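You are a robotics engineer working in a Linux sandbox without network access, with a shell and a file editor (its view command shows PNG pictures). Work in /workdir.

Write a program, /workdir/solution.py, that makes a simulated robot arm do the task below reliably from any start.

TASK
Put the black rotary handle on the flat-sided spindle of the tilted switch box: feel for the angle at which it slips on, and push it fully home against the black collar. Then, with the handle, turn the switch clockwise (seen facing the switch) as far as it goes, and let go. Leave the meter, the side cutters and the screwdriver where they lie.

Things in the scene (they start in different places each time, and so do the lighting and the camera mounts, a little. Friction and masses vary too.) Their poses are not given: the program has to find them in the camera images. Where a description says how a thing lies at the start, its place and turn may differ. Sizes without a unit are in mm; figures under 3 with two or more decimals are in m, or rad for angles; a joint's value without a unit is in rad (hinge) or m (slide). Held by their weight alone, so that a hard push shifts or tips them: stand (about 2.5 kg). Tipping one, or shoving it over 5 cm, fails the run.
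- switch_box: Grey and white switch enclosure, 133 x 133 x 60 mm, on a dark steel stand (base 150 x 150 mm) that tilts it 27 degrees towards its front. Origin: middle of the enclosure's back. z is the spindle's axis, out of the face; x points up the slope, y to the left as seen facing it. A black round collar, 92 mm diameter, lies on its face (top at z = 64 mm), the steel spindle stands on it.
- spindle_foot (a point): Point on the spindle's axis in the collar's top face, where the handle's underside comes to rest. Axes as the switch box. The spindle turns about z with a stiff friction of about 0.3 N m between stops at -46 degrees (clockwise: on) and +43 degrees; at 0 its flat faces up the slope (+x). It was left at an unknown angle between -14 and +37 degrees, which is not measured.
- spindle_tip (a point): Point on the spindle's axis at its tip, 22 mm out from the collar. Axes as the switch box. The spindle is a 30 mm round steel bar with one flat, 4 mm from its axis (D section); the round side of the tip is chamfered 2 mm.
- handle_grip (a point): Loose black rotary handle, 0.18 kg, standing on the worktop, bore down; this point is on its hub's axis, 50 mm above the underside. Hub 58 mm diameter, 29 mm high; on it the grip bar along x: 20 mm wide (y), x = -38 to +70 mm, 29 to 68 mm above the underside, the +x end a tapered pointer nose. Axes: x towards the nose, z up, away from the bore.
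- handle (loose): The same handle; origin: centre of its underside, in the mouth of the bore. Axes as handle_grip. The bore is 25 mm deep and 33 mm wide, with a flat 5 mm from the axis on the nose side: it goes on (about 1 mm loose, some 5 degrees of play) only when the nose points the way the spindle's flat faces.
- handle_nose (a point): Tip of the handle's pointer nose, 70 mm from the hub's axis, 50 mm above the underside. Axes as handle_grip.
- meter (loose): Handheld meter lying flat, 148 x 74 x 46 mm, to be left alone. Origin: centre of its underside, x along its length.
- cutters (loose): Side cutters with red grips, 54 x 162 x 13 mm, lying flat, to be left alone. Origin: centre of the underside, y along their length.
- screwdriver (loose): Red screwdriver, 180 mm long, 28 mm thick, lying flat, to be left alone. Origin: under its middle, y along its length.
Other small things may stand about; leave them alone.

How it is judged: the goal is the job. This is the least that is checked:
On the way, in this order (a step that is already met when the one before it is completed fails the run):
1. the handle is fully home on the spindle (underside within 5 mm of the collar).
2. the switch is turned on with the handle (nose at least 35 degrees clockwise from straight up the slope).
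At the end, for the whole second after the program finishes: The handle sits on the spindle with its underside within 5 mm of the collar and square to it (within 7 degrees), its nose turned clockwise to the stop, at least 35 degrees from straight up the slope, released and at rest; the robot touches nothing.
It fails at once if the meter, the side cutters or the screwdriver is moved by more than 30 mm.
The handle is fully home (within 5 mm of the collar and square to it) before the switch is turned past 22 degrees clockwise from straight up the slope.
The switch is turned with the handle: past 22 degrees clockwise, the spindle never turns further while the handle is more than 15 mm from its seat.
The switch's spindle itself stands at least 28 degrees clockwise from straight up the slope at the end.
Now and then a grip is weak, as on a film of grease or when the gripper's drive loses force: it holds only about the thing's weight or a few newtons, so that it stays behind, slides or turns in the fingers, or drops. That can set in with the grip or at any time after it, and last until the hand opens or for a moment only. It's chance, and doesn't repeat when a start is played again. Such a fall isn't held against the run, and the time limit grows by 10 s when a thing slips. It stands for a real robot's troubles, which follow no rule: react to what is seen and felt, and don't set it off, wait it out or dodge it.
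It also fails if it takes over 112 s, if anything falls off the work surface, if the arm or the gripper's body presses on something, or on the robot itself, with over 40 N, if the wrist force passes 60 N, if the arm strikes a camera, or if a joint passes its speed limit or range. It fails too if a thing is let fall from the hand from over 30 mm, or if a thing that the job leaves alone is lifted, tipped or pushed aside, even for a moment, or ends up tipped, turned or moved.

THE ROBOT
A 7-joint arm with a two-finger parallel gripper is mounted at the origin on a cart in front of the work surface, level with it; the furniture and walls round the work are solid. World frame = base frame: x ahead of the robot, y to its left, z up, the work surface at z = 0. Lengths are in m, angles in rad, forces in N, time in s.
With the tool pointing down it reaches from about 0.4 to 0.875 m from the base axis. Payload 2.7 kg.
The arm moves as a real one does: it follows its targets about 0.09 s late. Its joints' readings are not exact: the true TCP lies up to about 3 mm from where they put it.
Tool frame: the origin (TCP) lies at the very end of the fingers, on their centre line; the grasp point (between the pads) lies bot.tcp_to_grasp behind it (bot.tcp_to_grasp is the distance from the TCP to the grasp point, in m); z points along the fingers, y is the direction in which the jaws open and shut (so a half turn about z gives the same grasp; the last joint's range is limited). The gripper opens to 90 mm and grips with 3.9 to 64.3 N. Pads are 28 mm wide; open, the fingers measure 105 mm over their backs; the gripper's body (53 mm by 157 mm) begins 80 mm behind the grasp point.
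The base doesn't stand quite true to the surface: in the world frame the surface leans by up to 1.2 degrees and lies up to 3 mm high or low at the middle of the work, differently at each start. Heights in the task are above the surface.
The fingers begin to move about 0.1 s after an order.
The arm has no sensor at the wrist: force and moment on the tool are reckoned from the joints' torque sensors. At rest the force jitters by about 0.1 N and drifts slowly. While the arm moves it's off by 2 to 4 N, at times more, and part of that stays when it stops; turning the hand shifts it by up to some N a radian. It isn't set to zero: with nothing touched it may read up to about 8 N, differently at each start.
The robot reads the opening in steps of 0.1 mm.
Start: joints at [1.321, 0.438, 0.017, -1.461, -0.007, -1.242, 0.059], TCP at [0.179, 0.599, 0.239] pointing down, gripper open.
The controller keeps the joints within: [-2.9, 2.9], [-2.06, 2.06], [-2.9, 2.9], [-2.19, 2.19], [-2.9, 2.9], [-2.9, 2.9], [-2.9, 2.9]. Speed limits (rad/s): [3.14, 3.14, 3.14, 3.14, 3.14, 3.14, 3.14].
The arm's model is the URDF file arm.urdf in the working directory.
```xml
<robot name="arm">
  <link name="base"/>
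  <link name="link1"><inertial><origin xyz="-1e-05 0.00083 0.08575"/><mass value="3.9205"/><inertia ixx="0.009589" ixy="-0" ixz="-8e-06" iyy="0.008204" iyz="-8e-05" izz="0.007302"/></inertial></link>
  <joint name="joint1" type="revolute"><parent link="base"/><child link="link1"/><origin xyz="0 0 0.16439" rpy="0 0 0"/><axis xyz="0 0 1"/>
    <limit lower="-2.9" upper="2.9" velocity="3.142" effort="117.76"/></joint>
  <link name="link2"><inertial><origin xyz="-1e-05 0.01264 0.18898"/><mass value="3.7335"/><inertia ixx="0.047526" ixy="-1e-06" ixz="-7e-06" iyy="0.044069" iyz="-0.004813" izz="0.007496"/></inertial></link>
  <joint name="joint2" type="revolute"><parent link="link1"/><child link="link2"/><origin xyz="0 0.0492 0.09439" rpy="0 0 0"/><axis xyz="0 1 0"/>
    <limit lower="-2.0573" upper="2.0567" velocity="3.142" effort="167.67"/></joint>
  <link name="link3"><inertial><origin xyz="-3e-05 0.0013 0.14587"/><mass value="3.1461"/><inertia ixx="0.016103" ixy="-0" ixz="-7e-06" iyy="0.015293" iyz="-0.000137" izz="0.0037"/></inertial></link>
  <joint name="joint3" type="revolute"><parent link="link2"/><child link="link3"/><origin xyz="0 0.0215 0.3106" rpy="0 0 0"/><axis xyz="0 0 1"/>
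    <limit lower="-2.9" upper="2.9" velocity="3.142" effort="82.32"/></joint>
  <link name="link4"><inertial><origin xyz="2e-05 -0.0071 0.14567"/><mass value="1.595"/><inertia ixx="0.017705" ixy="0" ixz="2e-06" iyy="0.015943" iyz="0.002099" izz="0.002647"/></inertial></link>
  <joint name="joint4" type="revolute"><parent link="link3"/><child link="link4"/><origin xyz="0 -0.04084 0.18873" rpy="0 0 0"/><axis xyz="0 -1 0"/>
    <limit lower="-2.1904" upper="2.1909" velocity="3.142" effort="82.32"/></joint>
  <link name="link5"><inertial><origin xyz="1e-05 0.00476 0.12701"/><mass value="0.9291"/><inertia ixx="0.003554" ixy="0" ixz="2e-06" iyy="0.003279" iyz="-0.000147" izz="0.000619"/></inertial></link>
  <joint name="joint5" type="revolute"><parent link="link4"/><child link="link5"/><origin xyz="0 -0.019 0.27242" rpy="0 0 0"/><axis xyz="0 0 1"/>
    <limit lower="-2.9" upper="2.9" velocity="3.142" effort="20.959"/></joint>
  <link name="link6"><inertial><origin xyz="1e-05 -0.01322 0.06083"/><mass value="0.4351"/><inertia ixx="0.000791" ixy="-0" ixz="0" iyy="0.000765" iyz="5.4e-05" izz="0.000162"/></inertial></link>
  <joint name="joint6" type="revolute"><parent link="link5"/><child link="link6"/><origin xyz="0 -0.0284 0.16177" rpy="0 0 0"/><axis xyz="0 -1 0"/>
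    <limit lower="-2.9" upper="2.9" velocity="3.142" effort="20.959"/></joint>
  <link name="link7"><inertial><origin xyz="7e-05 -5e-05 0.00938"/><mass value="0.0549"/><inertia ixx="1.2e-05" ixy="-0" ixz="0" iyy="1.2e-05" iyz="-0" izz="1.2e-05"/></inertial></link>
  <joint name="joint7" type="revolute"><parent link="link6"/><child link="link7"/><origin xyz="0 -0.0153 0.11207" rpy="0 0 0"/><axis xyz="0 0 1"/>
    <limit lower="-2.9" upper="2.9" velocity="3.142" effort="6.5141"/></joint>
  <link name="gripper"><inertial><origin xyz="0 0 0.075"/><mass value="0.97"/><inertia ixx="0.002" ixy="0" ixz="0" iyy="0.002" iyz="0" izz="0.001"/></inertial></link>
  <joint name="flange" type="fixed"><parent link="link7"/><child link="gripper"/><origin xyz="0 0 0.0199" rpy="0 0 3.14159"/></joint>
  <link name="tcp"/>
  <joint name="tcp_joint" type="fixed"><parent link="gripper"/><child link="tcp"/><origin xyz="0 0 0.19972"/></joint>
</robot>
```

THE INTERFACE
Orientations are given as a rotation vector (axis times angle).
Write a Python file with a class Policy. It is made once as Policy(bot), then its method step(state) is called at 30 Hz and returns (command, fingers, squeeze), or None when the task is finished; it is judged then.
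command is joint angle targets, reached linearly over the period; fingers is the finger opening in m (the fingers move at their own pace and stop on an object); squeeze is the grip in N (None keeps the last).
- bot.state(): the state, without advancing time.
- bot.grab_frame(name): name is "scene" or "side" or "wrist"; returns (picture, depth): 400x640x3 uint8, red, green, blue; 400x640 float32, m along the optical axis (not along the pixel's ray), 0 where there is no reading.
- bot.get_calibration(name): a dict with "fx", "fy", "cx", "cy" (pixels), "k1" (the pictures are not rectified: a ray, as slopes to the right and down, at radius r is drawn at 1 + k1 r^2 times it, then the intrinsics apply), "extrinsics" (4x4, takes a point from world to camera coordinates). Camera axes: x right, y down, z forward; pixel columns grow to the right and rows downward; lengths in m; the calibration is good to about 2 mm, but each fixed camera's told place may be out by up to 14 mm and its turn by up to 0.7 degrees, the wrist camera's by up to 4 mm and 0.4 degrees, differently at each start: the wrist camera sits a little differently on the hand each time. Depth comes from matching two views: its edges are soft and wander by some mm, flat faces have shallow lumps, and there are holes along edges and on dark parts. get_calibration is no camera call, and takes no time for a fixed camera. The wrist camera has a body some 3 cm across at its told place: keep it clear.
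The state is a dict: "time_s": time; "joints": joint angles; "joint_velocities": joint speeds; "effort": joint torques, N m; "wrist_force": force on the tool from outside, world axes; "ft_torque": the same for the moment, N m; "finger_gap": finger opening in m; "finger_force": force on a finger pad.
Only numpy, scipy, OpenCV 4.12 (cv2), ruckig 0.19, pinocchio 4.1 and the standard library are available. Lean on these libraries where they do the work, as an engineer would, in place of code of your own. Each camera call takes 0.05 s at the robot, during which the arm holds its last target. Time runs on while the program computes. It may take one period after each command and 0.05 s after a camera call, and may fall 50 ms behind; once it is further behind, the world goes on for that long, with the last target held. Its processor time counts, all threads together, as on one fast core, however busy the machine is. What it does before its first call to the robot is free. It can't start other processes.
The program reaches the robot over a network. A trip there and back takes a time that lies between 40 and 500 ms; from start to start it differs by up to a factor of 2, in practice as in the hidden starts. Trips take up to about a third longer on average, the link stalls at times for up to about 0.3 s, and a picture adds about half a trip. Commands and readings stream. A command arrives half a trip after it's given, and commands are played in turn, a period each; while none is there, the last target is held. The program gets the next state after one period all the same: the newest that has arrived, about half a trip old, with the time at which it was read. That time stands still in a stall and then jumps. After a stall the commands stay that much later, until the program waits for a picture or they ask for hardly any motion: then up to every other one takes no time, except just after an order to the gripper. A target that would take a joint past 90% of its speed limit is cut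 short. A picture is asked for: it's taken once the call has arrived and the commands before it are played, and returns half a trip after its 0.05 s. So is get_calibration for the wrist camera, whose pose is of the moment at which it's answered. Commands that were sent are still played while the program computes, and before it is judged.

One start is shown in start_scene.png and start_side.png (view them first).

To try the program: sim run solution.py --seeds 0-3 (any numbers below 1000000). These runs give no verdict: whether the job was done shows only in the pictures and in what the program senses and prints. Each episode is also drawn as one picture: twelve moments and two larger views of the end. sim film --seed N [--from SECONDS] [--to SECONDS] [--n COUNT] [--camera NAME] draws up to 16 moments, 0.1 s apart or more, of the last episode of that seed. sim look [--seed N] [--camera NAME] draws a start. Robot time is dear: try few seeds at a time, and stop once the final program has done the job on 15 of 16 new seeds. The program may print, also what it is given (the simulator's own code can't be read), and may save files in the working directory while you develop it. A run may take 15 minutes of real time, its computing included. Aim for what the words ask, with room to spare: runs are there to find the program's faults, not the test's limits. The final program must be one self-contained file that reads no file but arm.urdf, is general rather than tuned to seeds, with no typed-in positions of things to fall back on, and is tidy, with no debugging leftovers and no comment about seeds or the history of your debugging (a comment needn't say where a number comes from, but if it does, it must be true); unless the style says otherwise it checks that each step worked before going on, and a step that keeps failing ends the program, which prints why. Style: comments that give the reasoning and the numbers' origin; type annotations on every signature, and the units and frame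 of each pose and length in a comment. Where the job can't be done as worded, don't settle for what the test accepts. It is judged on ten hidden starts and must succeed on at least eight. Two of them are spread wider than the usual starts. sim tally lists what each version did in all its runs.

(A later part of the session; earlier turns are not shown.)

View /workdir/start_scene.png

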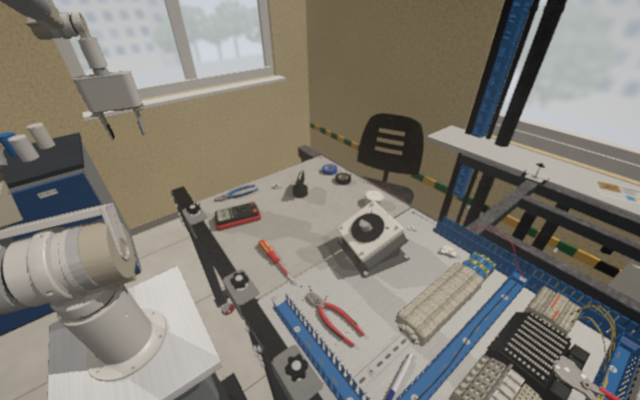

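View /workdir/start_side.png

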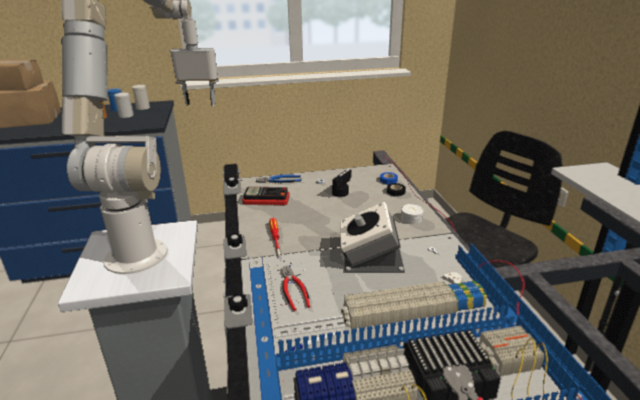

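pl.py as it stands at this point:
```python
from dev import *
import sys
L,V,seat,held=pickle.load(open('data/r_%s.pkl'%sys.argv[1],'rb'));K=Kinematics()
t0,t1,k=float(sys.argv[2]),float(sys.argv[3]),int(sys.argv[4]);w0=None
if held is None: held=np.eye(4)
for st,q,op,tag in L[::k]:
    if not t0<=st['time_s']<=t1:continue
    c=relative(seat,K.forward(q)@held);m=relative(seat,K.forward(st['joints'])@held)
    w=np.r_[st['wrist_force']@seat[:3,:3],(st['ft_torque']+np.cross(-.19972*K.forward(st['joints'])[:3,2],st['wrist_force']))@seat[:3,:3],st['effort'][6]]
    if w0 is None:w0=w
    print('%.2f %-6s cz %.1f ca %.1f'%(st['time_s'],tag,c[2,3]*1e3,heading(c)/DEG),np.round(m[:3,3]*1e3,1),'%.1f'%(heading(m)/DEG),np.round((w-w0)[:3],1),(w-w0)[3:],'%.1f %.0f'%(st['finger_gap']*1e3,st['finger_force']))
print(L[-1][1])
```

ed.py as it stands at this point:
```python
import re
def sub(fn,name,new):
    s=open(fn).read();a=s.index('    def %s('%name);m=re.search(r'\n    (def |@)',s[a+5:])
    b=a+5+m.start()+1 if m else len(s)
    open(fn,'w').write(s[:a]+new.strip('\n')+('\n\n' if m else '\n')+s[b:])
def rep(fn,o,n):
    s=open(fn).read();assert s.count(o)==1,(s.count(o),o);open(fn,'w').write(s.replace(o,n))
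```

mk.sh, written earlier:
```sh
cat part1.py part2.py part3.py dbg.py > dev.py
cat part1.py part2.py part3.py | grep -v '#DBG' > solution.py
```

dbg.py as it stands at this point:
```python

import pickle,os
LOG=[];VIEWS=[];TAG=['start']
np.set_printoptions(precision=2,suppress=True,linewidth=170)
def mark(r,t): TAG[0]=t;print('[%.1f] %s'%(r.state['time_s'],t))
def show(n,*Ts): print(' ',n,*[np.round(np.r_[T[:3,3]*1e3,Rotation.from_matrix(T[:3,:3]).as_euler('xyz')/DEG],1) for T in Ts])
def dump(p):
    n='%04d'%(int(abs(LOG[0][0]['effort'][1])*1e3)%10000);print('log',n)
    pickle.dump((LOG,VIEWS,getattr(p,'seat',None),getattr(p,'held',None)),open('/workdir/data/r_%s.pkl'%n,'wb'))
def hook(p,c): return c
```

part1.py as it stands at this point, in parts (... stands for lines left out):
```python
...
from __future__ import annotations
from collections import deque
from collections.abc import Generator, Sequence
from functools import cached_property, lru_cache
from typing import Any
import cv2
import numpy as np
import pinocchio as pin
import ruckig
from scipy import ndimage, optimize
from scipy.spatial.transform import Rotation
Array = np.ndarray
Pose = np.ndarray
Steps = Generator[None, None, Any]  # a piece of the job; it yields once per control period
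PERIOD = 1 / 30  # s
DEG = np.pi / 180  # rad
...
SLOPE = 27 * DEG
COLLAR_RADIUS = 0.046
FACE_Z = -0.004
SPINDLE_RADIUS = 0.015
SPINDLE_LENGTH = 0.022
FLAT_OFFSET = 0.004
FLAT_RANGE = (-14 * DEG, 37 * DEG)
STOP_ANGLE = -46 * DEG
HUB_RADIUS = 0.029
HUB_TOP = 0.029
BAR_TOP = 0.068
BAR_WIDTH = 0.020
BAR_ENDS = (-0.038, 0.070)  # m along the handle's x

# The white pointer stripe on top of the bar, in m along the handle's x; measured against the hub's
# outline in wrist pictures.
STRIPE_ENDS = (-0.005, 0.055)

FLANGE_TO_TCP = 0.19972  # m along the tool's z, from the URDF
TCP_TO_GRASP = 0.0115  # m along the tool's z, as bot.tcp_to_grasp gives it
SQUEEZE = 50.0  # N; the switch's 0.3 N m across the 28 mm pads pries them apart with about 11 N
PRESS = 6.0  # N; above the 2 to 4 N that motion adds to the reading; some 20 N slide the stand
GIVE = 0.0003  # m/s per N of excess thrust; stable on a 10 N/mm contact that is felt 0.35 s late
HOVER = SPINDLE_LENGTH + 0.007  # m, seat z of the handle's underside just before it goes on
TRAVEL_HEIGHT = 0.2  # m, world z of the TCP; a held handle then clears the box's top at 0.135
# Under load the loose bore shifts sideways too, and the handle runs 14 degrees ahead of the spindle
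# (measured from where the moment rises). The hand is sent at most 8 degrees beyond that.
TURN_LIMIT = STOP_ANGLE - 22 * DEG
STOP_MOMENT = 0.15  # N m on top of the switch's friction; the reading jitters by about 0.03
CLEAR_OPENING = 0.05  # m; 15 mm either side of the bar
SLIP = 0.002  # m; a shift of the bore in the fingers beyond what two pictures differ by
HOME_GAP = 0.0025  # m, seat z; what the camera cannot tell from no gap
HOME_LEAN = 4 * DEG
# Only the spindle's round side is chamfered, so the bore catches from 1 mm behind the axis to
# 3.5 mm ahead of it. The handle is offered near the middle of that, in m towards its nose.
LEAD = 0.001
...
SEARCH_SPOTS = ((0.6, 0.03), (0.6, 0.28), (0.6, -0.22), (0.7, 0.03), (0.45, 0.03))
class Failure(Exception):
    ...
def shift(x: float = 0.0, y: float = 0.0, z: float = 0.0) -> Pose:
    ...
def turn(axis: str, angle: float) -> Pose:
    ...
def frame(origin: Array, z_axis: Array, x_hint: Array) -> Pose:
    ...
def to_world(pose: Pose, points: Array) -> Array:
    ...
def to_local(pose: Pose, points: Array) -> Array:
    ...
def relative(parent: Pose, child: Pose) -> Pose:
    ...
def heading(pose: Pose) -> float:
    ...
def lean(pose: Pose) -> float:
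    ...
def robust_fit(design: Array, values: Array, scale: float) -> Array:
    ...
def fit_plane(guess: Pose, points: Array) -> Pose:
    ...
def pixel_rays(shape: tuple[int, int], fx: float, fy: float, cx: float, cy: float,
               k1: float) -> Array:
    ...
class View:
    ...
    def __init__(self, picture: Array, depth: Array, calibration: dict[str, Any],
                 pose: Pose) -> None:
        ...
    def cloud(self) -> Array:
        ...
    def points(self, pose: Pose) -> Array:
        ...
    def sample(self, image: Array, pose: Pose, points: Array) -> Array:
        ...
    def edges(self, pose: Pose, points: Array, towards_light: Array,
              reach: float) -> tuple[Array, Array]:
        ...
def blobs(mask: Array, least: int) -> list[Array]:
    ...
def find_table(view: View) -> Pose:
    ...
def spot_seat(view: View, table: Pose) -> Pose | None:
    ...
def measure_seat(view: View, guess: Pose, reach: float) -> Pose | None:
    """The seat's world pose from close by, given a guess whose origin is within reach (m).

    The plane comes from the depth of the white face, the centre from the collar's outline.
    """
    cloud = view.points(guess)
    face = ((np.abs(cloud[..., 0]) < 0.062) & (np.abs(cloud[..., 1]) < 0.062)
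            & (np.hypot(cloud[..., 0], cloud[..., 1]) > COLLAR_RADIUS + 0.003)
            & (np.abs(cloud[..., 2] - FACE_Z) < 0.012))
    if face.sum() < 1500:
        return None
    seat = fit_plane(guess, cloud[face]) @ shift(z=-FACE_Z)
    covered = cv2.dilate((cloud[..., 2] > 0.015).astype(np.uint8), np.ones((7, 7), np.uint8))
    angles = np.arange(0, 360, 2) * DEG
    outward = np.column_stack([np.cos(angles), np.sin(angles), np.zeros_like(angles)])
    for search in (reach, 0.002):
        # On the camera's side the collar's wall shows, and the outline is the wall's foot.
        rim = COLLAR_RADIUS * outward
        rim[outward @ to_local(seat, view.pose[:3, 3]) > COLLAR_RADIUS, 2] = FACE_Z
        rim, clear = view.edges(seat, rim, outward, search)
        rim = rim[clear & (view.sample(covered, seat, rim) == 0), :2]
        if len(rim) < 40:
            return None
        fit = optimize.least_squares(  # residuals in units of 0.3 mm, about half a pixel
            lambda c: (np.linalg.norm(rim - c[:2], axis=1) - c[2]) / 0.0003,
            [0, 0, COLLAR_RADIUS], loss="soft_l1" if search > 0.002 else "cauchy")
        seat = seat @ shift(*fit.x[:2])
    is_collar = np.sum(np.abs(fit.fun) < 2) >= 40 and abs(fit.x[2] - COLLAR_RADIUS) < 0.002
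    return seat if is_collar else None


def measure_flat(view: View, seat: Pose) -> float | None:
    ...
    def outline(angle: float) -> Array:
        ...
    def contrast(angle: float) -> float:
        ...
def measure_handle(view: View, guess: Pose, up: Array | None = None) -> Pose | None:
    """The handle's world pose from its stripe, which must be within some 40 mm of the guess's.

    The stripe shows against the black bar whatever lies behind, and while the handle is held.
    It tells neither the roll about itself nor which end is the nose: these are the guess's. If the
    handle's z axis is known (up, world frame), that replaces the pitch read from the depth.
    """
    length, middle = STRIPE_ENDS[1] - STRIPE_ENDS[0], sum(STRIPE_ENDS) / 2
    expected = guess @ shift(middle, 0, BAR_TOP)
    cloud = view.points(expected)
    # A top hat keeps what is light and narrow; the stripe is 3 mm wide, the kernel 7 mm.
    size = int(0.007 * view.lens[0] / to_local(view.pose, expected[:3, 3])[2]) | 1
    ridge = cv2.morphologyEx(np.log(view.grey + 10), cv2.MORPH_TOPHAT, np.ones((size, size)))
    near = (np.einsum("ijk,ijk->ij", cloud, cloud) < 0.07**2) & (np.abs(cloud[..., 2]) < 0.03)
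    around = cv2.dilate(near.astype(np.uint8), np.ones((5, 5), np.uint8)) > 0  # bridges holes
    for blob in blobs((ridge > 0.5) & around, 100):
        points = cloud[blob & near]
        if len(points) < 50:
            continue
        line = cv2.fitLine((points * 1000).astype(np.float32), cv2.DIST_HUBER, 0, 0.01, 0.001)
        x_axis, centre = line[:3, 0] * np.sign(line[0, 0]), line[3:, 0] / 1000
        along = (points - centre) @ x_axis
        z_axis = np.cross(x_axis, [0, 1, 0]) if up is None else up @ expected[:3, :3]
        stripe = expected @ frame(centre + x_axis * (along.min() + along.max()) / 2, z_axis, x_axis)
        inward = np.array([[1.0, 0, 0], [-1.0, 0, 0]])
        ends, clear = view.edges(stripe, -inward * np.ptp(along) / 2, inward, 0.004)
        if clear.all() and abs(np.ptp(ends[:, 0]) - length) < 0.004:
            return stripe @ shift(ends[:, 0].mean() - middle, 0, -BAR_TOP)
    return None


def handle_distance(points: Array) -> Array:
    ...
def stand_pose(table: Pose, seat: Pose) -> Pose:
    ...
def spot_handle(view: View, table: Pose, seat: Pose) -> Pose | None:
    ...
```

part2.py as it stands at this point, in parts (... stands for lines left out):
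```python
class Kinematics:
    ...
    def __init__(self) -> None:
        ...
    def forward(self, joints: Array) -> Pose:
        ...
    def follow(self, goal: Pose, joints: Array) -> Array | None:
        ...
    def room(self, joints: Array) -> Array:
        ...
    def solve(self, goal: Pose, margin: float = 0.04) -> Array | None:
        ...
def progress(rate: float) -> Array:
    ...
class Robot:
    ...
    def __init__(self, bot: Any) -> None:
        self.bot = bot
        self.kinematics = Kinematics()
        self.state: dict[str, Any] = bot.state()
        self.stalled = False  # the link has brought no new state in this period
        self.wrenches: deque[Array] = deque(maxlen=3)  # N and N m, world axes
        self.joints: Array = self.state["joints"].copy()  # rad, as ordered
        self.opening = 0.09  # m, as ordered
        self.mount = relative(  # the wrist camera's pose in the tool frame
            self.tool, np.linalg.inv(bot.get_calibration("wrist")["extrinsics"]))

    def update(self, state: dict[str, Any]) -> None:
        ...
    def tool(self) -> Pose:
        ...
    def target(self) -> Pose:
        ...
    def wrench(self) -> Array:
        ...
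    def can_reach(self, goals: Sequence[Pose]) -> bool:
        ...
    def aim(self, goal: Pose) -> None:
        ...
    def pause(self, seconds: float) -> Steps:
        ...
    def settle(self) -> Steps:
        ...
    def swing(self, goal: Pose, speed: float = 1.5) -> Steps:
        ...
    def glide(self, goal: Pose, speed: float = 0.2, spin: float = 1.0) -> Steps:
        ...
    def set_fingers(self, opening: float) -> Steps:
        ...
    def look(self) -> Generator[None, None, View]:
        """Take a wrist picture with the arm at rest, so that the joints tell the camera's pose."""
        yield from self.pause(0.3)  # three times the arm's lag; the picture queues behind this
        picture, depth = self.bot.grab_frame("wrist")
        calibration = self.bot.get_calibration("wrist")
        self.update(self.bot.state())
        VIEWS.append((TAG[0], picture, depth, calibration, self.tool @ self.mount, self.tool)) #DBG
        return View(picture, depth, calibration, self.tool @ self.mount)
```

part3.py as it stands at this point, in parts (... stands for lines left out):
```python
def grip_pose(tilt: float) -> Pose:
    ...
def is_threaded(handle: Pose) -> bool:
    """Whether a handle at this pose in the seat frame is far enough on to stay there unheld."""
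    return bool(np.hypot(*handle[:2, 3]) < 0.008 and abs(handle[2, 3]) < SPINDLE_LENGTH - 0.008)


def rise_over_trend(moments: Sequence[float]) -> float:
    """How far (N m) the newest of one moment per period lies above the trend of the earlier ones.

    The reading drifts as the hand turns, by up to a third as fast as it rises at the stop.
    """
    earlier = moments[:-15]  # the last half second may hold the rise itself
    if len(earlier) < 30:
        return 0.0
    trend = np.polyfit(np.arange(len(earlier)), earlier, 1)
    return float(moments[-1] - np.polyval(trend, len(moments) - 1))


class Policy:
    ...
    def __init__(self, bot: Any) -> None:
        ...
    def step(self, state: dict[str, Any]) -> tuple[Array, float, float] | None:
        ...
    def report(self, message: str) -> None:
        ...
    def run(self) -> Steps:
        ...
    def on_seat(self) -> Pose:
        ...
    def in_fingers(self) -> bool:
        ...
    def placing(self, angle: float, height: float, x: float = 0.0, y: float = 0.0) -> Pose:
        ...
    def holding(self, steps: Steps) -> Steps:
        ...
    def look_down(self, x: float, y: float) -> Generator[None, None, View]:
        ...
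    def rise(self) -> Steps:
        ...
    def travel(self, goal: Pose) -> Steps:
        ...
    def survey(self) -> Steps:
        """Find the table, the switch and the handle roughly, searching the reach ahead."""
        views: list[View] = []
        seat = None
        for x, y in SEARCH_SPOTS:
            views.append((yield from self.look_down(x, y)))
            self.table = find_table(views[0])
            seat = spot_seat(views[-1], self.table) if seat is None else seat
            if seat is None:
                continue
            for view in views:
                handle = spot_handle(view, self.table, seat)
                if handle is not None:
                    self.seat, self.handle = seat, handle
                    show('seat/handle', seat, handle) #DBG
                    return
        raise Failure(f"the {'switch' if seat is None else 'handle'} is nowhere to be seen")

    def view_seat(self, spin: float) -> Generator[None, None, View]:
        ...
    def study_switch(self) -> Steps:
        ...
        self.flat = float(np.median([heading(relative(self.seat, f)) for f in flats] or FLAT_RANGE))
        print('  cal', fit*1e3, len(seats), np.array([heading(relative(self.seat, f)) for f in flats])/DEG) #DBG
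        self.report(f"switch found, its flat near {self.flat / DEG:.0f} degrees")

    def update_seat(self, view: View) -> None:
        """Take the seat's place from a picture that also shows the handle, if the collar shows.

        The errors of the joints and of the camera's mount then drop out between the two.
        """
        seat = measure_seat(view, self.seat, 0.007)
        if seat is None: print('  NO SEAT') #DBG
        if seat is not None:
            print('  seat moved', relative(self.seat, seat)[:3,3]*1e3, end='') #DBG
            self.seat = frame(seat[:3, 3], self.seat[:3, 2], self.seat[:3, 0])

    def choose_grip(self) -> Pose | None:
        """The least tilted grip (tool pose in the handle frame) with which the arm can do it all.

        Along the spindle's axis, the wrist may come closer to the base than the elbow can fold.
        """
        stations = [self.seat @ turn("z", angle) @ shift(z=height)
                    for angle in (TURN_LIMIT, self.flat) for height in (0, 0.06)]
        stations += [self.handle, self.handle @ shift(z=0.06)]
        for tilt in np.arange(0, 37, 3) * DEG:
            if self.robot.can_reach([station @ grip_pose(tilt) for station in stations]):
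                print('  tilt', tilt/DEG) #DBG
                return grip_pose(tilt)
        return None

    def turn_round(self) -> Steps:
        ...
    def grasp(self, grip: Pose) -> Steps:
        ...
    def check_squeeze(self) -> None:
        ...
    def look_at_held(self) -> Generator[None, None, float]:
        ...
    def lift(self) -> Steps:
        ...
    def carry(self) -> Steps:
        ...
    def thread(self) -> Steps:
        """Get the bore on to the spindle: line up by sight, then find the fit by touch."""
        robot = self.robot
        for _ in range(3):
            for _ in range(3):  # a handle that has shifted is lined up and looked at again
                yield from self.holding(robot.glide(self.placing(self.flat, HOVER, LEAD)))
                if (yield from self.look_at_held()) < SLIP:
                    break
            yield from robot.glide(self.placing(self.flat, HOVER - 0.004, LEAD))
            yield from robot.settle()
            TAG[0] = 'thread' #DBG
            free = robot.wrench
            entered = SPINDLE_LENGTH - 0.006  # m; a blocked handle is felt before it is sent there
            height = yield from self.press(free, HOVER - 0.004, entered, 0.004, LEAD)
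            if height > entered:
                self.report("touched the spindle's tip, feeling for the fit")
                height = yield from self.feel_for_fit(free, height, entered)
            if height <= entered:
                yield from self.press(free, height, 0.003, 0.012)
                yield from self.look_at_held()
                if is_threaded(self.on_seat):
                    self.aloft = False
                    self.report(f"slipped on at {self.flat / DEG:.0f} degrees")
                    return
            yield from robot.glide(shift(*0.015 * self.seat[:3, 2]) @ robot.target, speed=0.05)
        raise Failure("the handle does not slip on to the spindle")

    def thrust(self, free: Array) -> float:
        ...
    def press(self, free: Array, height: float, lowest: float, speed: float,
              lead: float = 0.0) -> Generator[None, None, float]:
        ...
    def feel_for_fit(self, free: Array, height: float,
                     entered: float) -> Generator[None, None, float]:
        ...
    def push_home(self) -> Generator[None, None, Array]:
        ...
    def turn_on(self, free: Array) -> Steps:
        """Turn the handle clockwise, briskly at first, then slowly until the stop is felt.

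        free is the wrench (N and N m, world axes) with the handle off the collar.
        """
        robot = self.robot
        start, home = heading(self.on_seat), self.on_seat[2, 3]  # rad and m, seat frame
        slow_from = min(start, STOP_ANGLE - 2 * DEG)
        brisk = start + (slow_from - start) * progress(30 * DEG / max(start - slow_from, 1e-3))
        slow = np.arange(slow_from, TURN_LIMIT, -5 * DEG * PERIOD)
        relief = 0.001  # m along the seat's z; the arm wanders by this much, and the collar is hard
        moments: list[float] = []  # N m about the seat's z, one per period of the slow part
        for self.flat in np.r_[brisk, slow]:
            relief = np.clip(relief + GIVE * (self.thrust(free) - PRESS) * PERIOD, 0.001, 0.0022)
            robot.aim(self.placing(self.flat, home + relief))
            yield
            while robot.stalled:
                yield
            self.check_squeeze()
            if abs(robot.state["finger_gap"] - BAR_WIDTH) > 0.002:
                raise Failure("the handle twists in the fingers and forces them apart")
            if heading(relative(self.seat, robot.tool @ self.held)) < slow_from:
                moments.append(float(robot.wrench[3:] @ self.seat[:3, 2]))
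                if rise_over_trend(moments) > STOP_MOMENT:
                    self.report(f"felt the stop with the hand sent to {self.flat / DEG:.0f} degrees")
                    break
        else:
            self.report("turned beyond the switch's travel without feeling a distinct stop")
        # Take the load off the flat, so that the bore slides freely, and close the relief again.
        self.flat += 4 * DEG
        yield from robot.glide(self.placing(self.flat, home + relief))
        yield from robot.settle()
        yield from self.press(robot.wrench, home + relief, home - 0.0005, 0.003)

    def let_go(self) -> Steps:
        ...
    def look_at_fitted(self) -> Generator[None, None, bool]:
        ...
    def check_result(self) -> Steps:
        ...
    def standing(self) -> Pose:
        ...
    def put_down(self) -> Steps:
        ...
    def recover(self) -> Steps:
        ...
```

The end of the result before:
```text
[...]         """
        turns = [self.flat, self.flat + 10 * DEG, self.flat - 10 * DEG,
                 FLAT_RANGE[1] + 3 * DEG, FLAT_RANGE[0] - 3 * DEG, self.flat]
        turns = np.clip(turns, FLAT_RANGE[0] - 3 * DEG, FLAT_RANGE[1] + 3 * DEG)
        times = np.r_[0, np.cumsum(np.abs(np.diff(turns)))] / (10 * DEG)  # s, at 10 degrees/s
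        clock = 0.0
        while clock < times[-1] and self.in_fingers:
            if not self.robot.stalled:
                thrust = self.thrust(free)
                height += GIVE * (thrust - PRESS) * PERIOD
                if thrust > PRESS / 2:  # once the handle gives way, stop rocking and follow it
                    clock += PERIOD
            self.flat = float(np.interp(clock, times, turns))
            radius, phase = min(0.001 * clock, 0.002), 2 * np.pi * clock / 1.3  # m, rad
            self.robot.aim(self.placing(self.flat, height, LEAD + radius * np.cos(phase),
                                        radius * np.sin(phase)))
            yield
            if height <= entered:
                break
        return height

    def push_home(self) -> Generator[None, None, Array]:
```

```bash
cd /workdir; sed -i 's|^    is_collar = |    RIM[:] = rim, fit #DBG\n&|' part1.py; echo 'RIM=[]' >> dbg.py; sh mk.sh; cat > t3.py <<'E'
from dev import *
import sys
rows=[]
for n in sys.argv[1:]:
    L,V,seat,held=pickle.load(open('data/r_%s.pkl'%n,'rb'));row=[]
    for x in [V[-8]]+V[-5:]:
        v=View(*x[1:5]);s=measure_seat(v,seat,.007)
        if s is None: print('none');s=seat
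        rim,fit=RIM;print(n,x[0],relative(seat,s)[:3,3]*1e3,fit.x*1e3,len(rim),(abs(fit.fun)<2).sum(),lean(relative(seat,s))/DEG)
        X,Y=np.meshgrid(np.linspace(.08,-.08,320),np.linspace(.08,-.08,320),indexing='ij')
        im=cv2.cvtColor(v.sample(v.grey,s,np.dstack([X,Y,0*X])).astype(np.uint8),cv2.COLOR_GRAY2BGR)
        for p,f in zip(rim,fit.fun):cv2.circle(im,(int(160-p[1]*2000),int(160-p[0]*2000)),1,(0,255,0) if abs(f)<2 else (0,0,255),-1)
        row.append(im)
    rows.append(np.hstack(row))
cv2.imwrite('a.png',np.vstack(rows))
E
python3 t3.py 7901 1148 8162
```

View /workdir/a.png

```text
none
Traceback (most recent call last):
  File "/workdir/t3.py", line 9, in <module>
    rim,fit=RIM;print(n,x[0],relative(seat,s)[:3,3]*1e3,fit.x*1e3,len(rim),(abs(fit.fun)<2).sum(),lean(relative(seat,s))/DEG)
    ^^^^^^^
ValueError: not enough values to unpack (expected 2, got 0)
```

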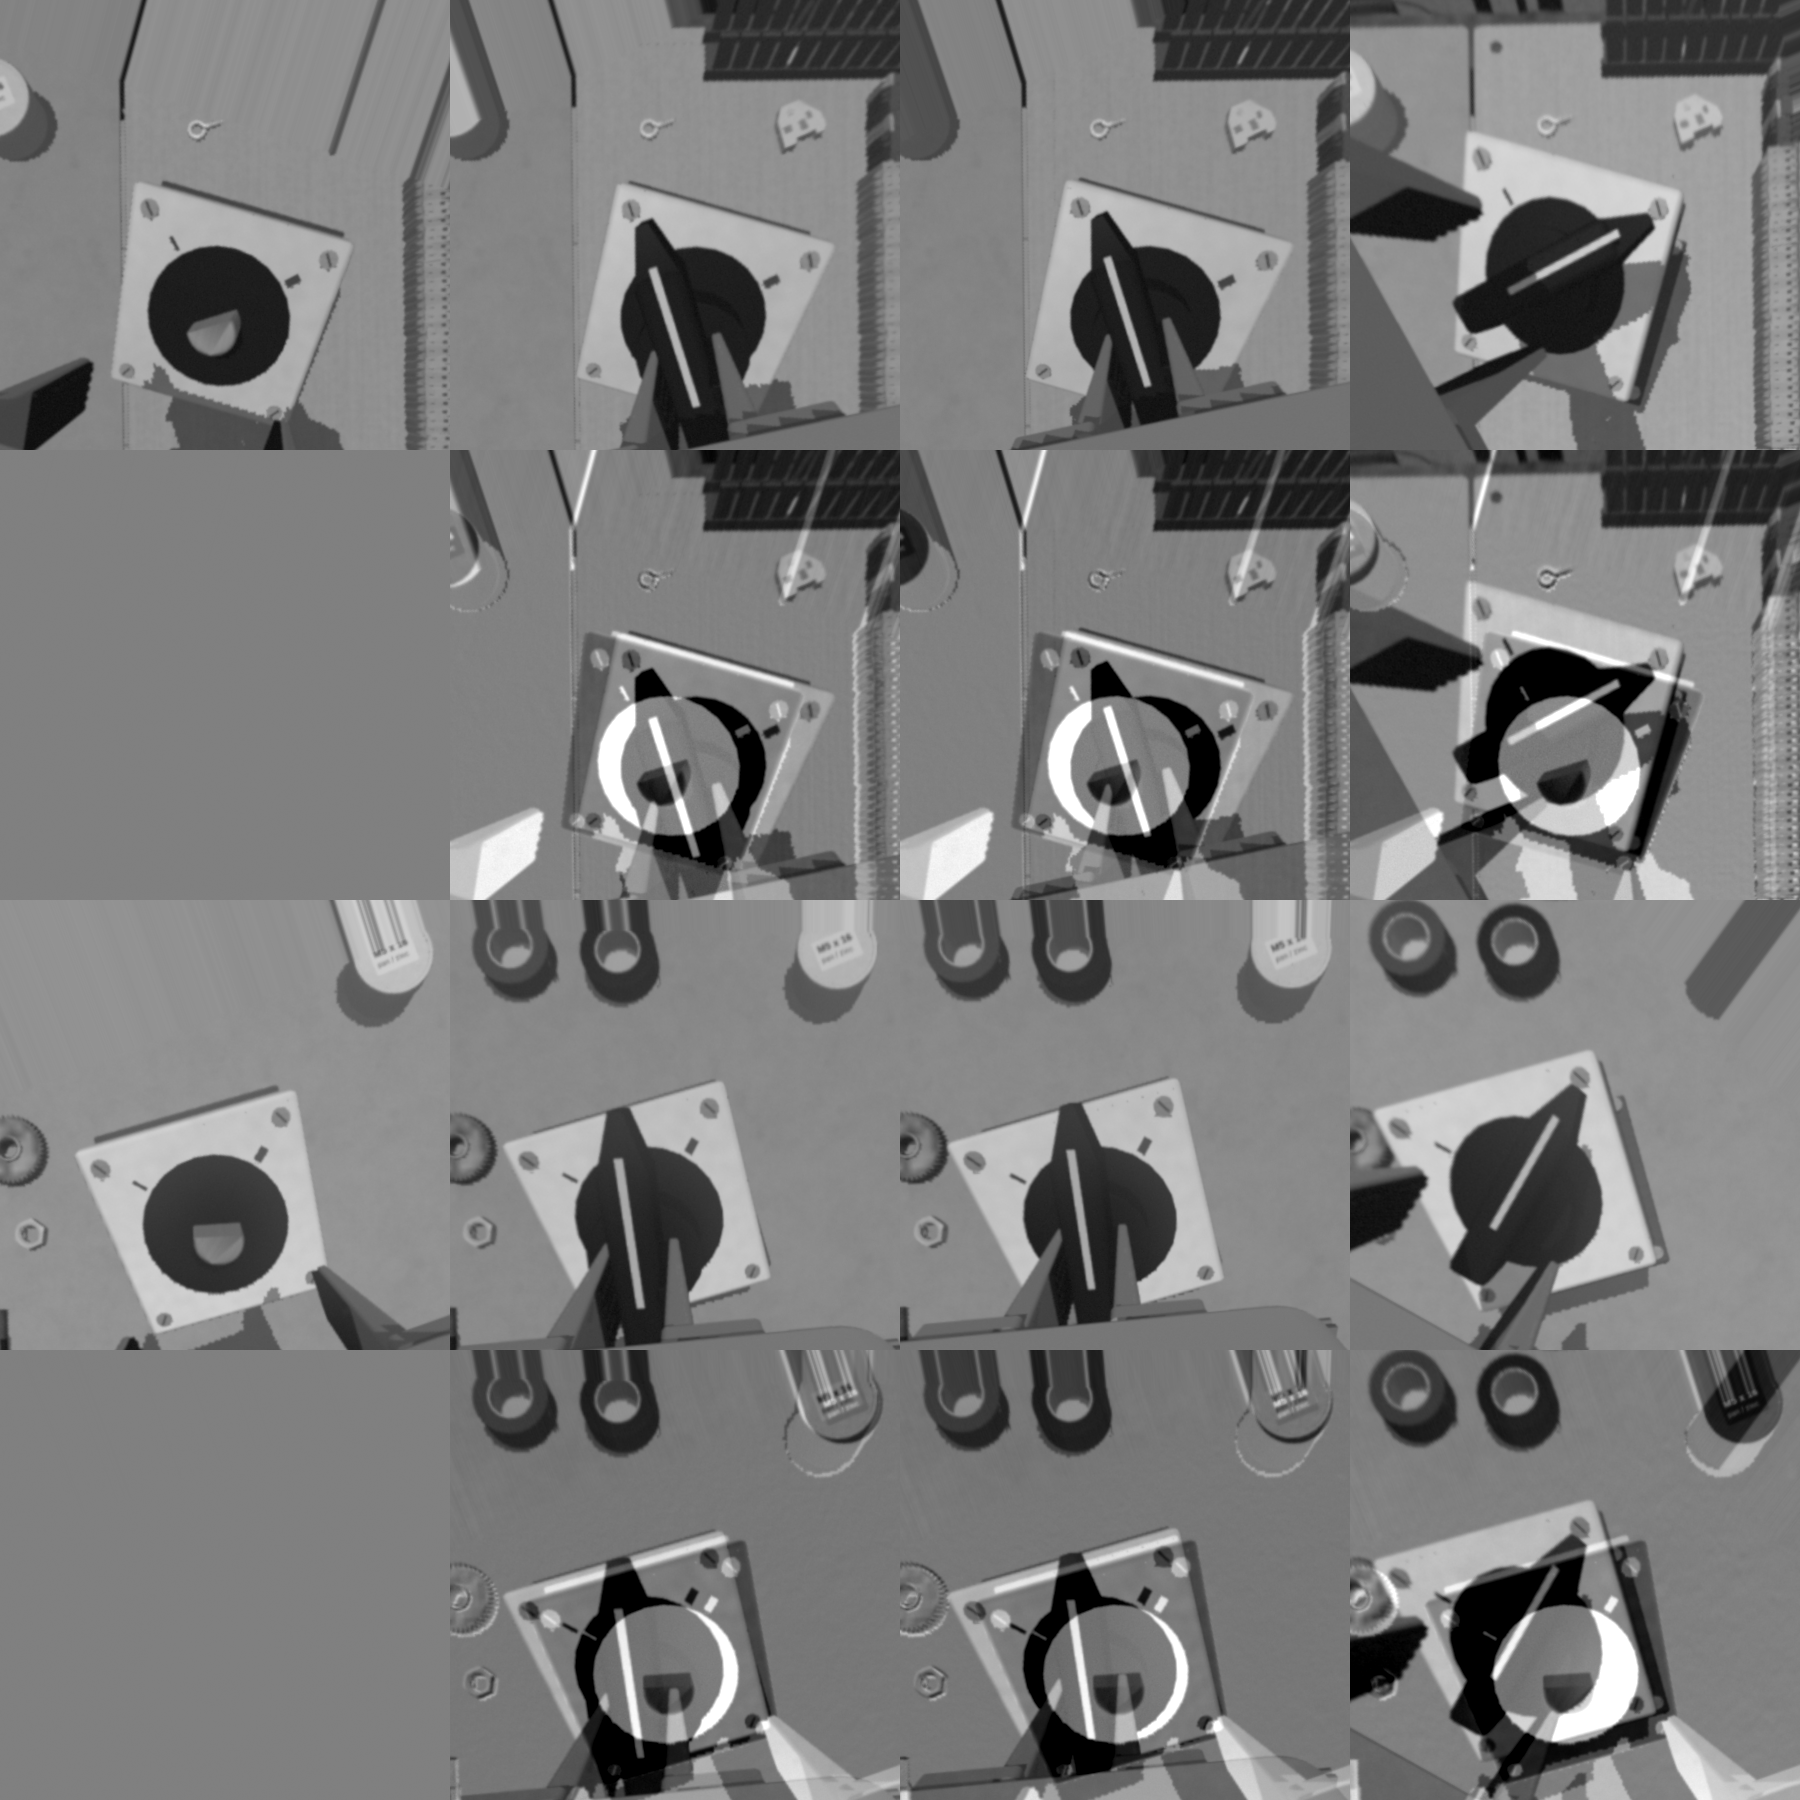

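```bash
cd /workdir; sed -i 's/\[V\[-8\]\]+//' t3.py; python3 t3.py 7901 1148; python3 pl.py 7901 22 25.2 3
```

View /workdir/a.png

```text
7901 lifted [-2.39 -1.51  0.48] [ 0.03  0.01 45.56] 79 79 0.2454231594454331
7901 lifted [ 0.57 -0.43  1.2 ] [-0.02 -0.02 45.57] 89 89 0.09785727903228571
7901 touched [-1.23 -0.41  0.76] [ 0.01 -0.02 45.57] 104 102 0.03307258565059057
7901 slipped [ 0.58 -0.19 -0.15] [ 0.02 -0.   45.59] 106 104 0.07590243323758826
7901 felt [-0.    0.01 -0.  ] [ 0.02 -0.01 45.51] 117 115 2.246569460811485
1148 lifted [-0.82 -0.29  0.11] [ 0.   -0.   45.82] 122 122 0.1614172159705448
1148 lifted [-0.1  -0.21  0.56] [ 0.    0.01 45.87] 113 111 0.12420392885371885
1148 thread [ 0.03 -0.09  0.88] [-0.01 -0.01 45.77] 113 112 0.23819859859647904
1148 slipped [ 0.08 -0.1   0.85] [ 0.01 -0.01 45.77] 114 111 0.12962708217419502
1148 felt [-0.01  0.01 -0.02] [-0.03  0.02 45.9 ] 118 118 0.3746122520433207
22.08 lifted cz 55.2 ca 35.4 [-2.2 -0.2 55.7] 35.4 [0. 0. 0.] [0. 0. 0. 0.] 19.8 50
22.18 lifted cz 51.4 ca 35.4 [-2.2 -0.2 55.7] 35.4 [-0.   0.1 -0. ] [-0.    0.    0.02 -0.  ] 19.8 50
22.28 lifted cz 44.0 ca 35.4 [-2.2 -0.2 55.7] 35.4 [-0.   0.2  0. ] [-0.03 -0.    0.02 -0.03] 19.8 50
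22.38 lifted cz 36.0 ca 35.4 [-2.1 -0.2 55.7] 35.4 [ 0.  -0.   0.2] [ 0.01  0.03  0.01 -0.06] 19.8 50
22.48 lifted cz 30.8 ca 35.4 [-0.9 -0.3 55.7] 35.4 [-0.7 -0.3 -0.2] [ 0.11 -0.19 -0.11 -0.33] 19.8 50
22.57 lifted cz 29.5 ca 35.4 [ 0.6 -0.3 53.3] 35.3 [-0.4 -1.   1.2] [ 0.23 -0.16 -0.1  -0.76] 19.8 50
22.68 lifted cz 29.5 ca 35.4 [-0.5 -0.5 44.5] 35.3 [-0.6 -0.9  0.9] [ 0.15 -0.16 -0.09 -0.75] 19.8 50
22.78 lifted cz 29.5 ca 35.4 [-2.7 -0.8 35.3] 35.3 [-0.7 -1.1  0.6] [ 0.16 -0.18 -0.08 -0.72] 19.8 50
22.88 lifted cz 29.5 ca 35.4 [-4.3 -0.9 30.1] 35.3 [-1.2 -1.2  0.9] [ 0.09 -0.3  -0.17 -0.82] 19.8 50
23.69 lifted cz 29.5 ca 35.4 [-1.9 -1.  29.3] 35.4 [-2.4 -0.8  0.3] [ 0.23 -0.71 -0.38 -1.03] 19.8 50
23.79 lifted cz 29.3 ca 35.4 [-1.9 -1.  29.3] 35.4 [-2.2 -1.   0.2] [ 0.28 -0.69 -0.37 -1.03] 19.8 50
23.90 lifted cz 28.4 ca 35.4 [-1.8 -1.  29.3] 35.4 [-2.3 -0.9  0.4] [ 0.23 -0.67 -0.38 -1.04] 19.8 50
24.00 lifted cz 27.3 ca 35.4 [-1.8 -1.  29.3] 35.4 [-2.3 -1.   0.3] [ 0.25 -0.68 -0.38 -1.03] 19.8 50
24.10 lifted cz 26.4 ca 35.4 [-1.7 -1.  29.3] 35.4 [-2.2 -1.1  0.3] [ 0.26 -0.64 -0.37 -0.99] 19.8 50
24.19 lifted cz 26.2 ca 35.4 [-1.1 -1.1 29.5] 35.4 [-2.7 -1.  -0.2] [ 0.31 -0.78 -0.42 -0.95] 19.8 50
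24.30 lifted cz 26.2 ca 35.4 [ 0.1 -1.1 29.1] 35.4 [-2.3 -1.   0.3] [ 0.31 -0.68 -0.38 -0.63] 19.8 50
24.39 lifted cz 26.2 ca 35.4 [ 1.1 -1.2 27.8] 35.4 [-2.  -1.   0.7] [ 0.16 -0.6  -0.37 -0.38] 19.8 50
24.50 lifted cz 26.2 ca 35.4 [ 1.4 -1.2 26.6] 35.3 [-2.  -0.9  0.9] [ 0.09 -0.58 -0.31 -0.36] 19.8 50
24.60 lifted cz 26.2 ca 35.4 [ 1.3 -1.2 26.3] 35.3 [-1.9 -0.9  1. ] [ 0.09 -0.53 -0.3  -0.31] 19.8 50
24.69 thread cz 25.9 ca 35.4 [ 1.2 -1.2 26.3] 35.2 [-1.7 -0.7  1.1] [ 0.04 -0.49 -0.3  -0.31] 19.8 50
24.80 thread cz 25.5 ca 35.4 [ 1.2 -1.2 26.2] 35.2 [-1.8 -0.7  1.1] [ 0.04 -0.51 -0.3  -0.29] 19.8 50
24.90 thread cz 25.1 ca 35.4 [ 1.2 -1.1 26.2] 35.2 [-1.9 -1.3  1.1] [ 0.11 -0.52 -0.3  -0.32] 19.8 50
24.99 thread cz 24.7 ca 35.4 [ 1.3 -0.6 26.2] 35.3 [-1.6 -1.   0.9] [ 0.15 -0.47 -0.25 -0.28] 19.8 50
25.10 thread cz 24.3 ca 35.4 [ 1.4 -0.  26. ] 35.3 [-1.6 -1.2  1.1] [ 0.21 -0.45 -0.26 -0.27] 19.8 50
25.20 thread cz 23.9 ca 35.4 [ 1.2  0.2 25.3] 35.3 [-1.5 -1.3  0.9] [ 0.22 -0.44 -0.22 -0.24] 19.8 50
[-0.23  0.24 -0.   -1.97  0.02 -0.47  1.05]
```

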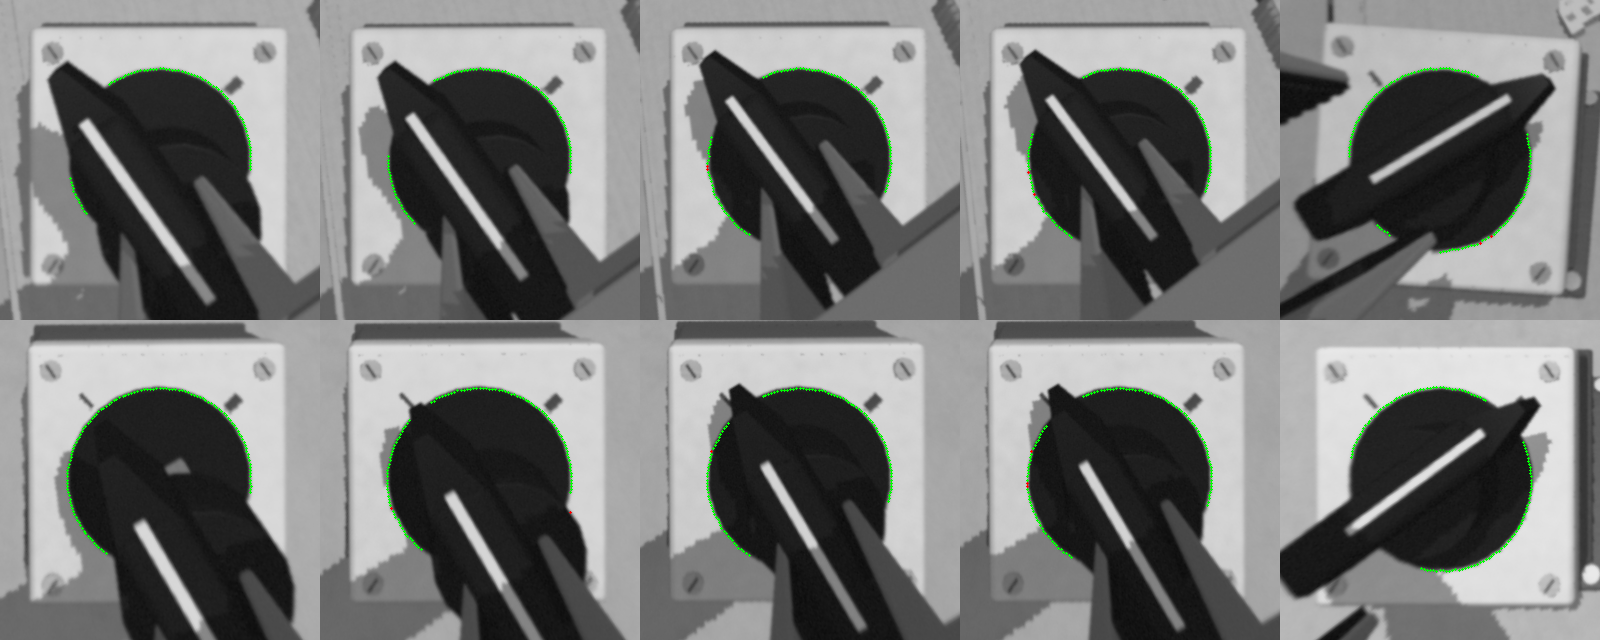

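```bash
cd /workdir; sed -i '/RIM\[:\]/d' part1.py; python3 - <<'E'
from ed import *
P='part3.py'
rep('part1.py',"""# Under load the loose bore shifts sideways too, and the handle runs 14 degrees ahead of the spindle
# (measured from where the moment rises). The hand is sent at most 8 degrees beyond that.
TURN_LIMIT = STOP_ANGLE - 22 * DEG""","""# Under load the loose bore shifts sideways too, so the nose runs some 14 degrees ahead of the
# spindle (measured from where the moment rises). Both angles are the nose's, about the seat's z.
NOSE_AT_STOP = STOP_ANGLE - 14 * DEG
TURN_LIMIT = NOSE_AT_STOP - 6 * DEG  # any further would only twist the stand""")
rep('part1.py',"STOP_MOMENT = 0.15","STOP_MOMENT = 0.1")
rep('part1.py',"""# The white pointer stripe on top of the bar, in m along the handle's x; measured against the hub's
# outline in wrist pictures.
STRIPE_ENDS = (-0.005, 0.055)""","""# The white pointer stripe on top of the bar, measured in wrist pictures: its ends against the hub's
# outline, its height against the collar with the handle home.
STRIPE_ENDS = (-0.005, 0.055)  # m along the handle's x
STRIPE_TOP = 0.0685  # m along the handle's z""")
rep('part1.py',"shift(middle, 0, BAR_TOP)","shift(middle, 0, STRIPE_TOP)")
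rep('part1.py',"middle, 0, -BAR_TOP)","middle, 0, -STRIPE_TOP)")
rep('part2.py',"self.pause(0.3)  # three times the arm's lag; the picture queues behind this","self.pause(0.45)  # five times the arm's lag; the picture queues behind this")
rep('part2.py','''        calibration = self.bot.get_calibration("wrist")
        self.update''','''        self.update''')
rep('part2.py','''        self.mount = relative(  # the wrist camera's pose in the tool frame
            self.tool, np.linalg.inv(bot.get_calibration("wrist")["extrinsics"]))
''','''        self.calibration: dict[str, Any] = bot.get_calibration("wrist")
        # The wrist camera's pose in the tool frame.
        self.mount = relative(self.tool, np.linalg.inv(self.calibration["extrinsics"]))
''')
s=open('part2.py').read().replace("depth, calibration, self","depth, self.calibration, self");open('part2.py','w').write(s)
rep(P,"yield from self.holding(robot.glide(self.placing(self.flat, HOVER, LEAD)))","yield from self.holding(robot.glide(self.placing(self.flat, HOVER, LEAD), 0.04))")
rep(P,"yield from robot.glide(self.placing(self.flat, HOVER - 0.004, LEAD))","yield from robot.glide(self.placing(self.flat, HOVER - 0.004, LEAD), speed=0.02)")
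rep(P,"frame(seat[:3, 3], self.seat[:3, 2], self.seat[:3, 0])","frame(seat[:3, 3], seat[:3, 2], self.table[:3, 2])")
rep(P,"relative(self.seat, seat)[:3,3]*1e3, end","relative(self.seat, seat)[:3,3]*1e3, '%.1f'%(heading(relative(self.seat, frame(seat[:3, 3], seat[:3, 2], self.table[:3, 2])))/DEG), end")
rep(P,'''"""Take the seat's place from''','''"""Take the seat's pose from''')
rep(P,"then drop out between the two.\n","then drop out between the two, and a\n        stand that has shifted is followed.\n")
rep(P,"slow_from = min(start, STOP_ANGLE - 2 * DEG)","slow_from = min(start, NOSE_AT_STOP + 9 * DEG)")
rep(P,"-5 * DEG * PERIOD","-3.5 * DEG * PERIOD")
rep(P,'''            if heading(relative(self.seat, robot.tool @ self.held)) < slow_from:
                moments.append(float(robot.wrench[3:] @ self.seat[:3, 2]))
                if rise_over_trend(moments) > STOP_MOMENT:
                    self.report(f"felt the stop with the hand sent to {self.flat / DEG:.0f} degrees")
                    break
''','''            nose = heading(relative(self.seat, robot.tool @ self.held))
            if nose < slow_from:
                moments.append(float(robot.wrench[3:] @ self.seat[:3, 2]))
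            # The friction is uneven; a rise well before the stop can be there is not the stop.
            if nose < NOSE_AT_STOP + DEG and rise_over_trend(moments) > STOP_MOMENT:
                self.report(f"felt the stop with the nose at {nose / DEG:.0f} degrees")
                break
''')
rep(P,"home + relief, home - 0.0005, 0.003)","home + relief, home, 0.003)")
rep(P,"The reading drifts as the hand turns, by up to a third as fast as it rises at the stop.","The reading drifts as the hand turns, over the whole turn by more than it rises at the stop.")
rep(P,"                print('  tilt', tilt/DEG) #DBG\n","")
rep(P,"show('seat/handle', seat, handle)","show('seat/handle', seat, handle)")
E
sh mk.sh; cat > sm.sh <<'E'
grep -v "slip \[\|drawn\|printed\|  cal \|grasped\|lifted the\|switch found" o.txt | sed 's/peaks (.*limit)//'
E
sim run dev.py --seeds 16-23 > o.txt; sh sm.sh
```

```text
seed 16: ran (47.46 s, 0.18 s of it while the program computed)
  : {'wrist_N': 13.74, 'joint_speed': 0.48}
      seat/handle [593.6 108.  108.5  -0.7 -26.4   3.3] [ 677.1 -128.2    4.7   -0.2   -0.8 -117.5]
    [ 31.1 s] slipped on at 27 degrees
    [ 34.7 s] pushed home
    [ 41.8 s] felt the stop with the nose at -63 degrees
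      seat moved [-1.41  1.14  0.61] -2.1  final [  0.   -1.   -0.1   0.    0.1 -57.3]
    [ 45.9 s] done: the handle is -0.1 mm from the collar, 0.1 degrees off square, its nose at -57 degrees
    log 6509
seed 17: ran (44.9 s, 0.14 s of it while the program computed)
  : {'wrist_N': 10.47, 'joint_speed': 0.48}
      seat/handle [ 623.5 -183.7  104.4    0.7  -26.9   -6.3] [678.2 150.    3.5  -0.1   0.6 -99.9]
    [ 30.7 s] slipped on at -14 degrees
    [ 34.2 s] pushed home
    [ 39.4 s] felt the stop with the nose at -61 degrees
      seat moved [0.04 0.41 0.12] -0.4  final [  0.1  -1.   -0.1   0.    0.1 -58.1]
    [ 43.4 s] done: the handle is -0.1 mm from the collar, 0.1 degrees off square, its nose at -58 degrees
    log 0026
seed 18: ran (42.47 s, 0.18 s of it while the program computed)
  : {'wrist_N': 16.58, 'joint_speed': 0.47}
      seat/handle [628.8 183.3 111.7   0.3 -27.7 -12.1] [ 505.6 -166.     4.4   -0.1   -0.7   20.3]
    [ 28.6 s] slipped on at -8 degrees
    [ 32.0 s] pushed home
    [ 37.0 s] felt the stop with the nose at -60 degrees
      seat moved [-0.09  0.69  0.34] -0.8  final [ -0.5  -0.4  -0.    0.    0.7 -56.3]
    [ 41.0 s] done: the handle is -0.0 mm from the collar, 0.7 degrees off square, its nose at -56 degrees
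    log 8118
seed 19: ran (43.83 s, 0.15 s of it while the program computed)
  : {'wrist_N': 12.81, 'joint_speed': 0.47}
      seat/handle [567.3 206.4 106.6   0.8 -27.5 -15.3] [ 600.1 -107.8   -1.2    0.5   -0.7    2.4]
    [ 28.3 s] slipped on at 33 degrees
    [ 31.6 s] pushed home
    [ 38.3 s] felt the stop with the nose at -61 degrees
      seat moved [0.24 0.24 0.11] -1.4  final [ -0.1  -0.9  -0.2   0.    0.3 -56.7]
    [ 42.4 s] done: the handle is -0.2 mm from the collar, 0.3 degrees off square, its nose at -57 degrees
    log 4180
seed 20: ran (42.47 s, 0.14 s of it while the program computed)
  : {'wrist_N': 21.02, 'joint_speed': 0.48}
      seat/handle [572.6 117.7 104.5  -0.7 -27.2   0.3] [ 611.7 -152.6    1.7   -0.5   -0.5  -27.6]
    [ 27.6 s] slipped on at 10 degrees
    [ 30.5 s] pushed home
    [ 37.4 s] turned beyond the switch's travel without feeling a distinct stop
      seat moved [-0.51  0.02 -0.36] -3.9  final [ -0.7  -1.6   0.2  -0.   -0.  -55.3]
    [ 41.0 s] done: the handle is 0.2 mm from the collar, 0.0 degrees off square, its nose at -55 degrees
    log 8096
seed 21: ran (61.98 s, 0.16 s of it while the program computed)
  : {'wrist_N': 12.9, 'joint_speed': 0.47}
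      seat/handle [ 619.8 -133.3  108.3   -1.2  -26.1  -14.5] [612.6 144.7  -0.5   0.7   1.3  61.5]
    [ 16.7 s] recovering: the handle slid in the fingers as it was lifted
    [ 28.4 s] recovering: the grip is weak
    [ 47.4 s] slipped on at 21 degrees
    [ 50.8 s] pushed home
    [ 56.4 s] felt the stop with the nose at -60 degrees
      seat moved [-0.18  0.23  0.08] -0.4  final [ -0.2  -0.7  -0.2  -0.    0.5 -56.7]
    [ 60.5 s] done: the handle is -0.2 mm from the collar, 0.5 degrees off square, its nose at -57 degrees
    log 7413
seed 22: ran (45.65 s, 0.13 s of it while the program computed)
  : {'wrist_N': 13.65, 'joint_speed': 0.47}
      seat/handle [578.7 227.6  98.2  -0.4 -26.4  12.2] [ 574.7 -104.6   -4.7    0.1    0.7   48.1]
    [ 30.5 s] slipped on at 15 degrees
    [ 33.7 s] pushed home
    [ 39.6 s] felt the stop with the nose at -60 degrees
      seat moved [-0.21  0.84 -0.08] -1.3  final [ -0.1  -1.3  -0.    0.    0.1 -55.6]
    [ 44.1 s] done: the handle is -0.0 mm from the collar, 0.1 degrees off square, its nose at -56 degrees
    log 3280
seed 23: ran (46.93 s, 0.15 s of it while the program computed)
  : {'wrist_N': 15.18, 'joint_speed': 0.48}
      seat/handle [ 603.9 -130.9  112.7   -0.9  -27.1  -11.6] [ 641.9  164.7    3.5    0.7   -0.4 -154.7]
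    [ 31.7 s] slipped on at 10 degrees
    [ 35.0 s] pushed home
    [ 41.6 s] felt the stop with the nose at -64 degrees
      seat moved [-1.39  0.62  0.53] -2.8  final [ -0.9  -0.7  -0.    0.    0.5 -55.7]
    [ 45.4 s] done: the handle is -0.0 mm from the collar, 0.5 degrees off square, its nose at -56 degrees
    log 8768
8 run
```

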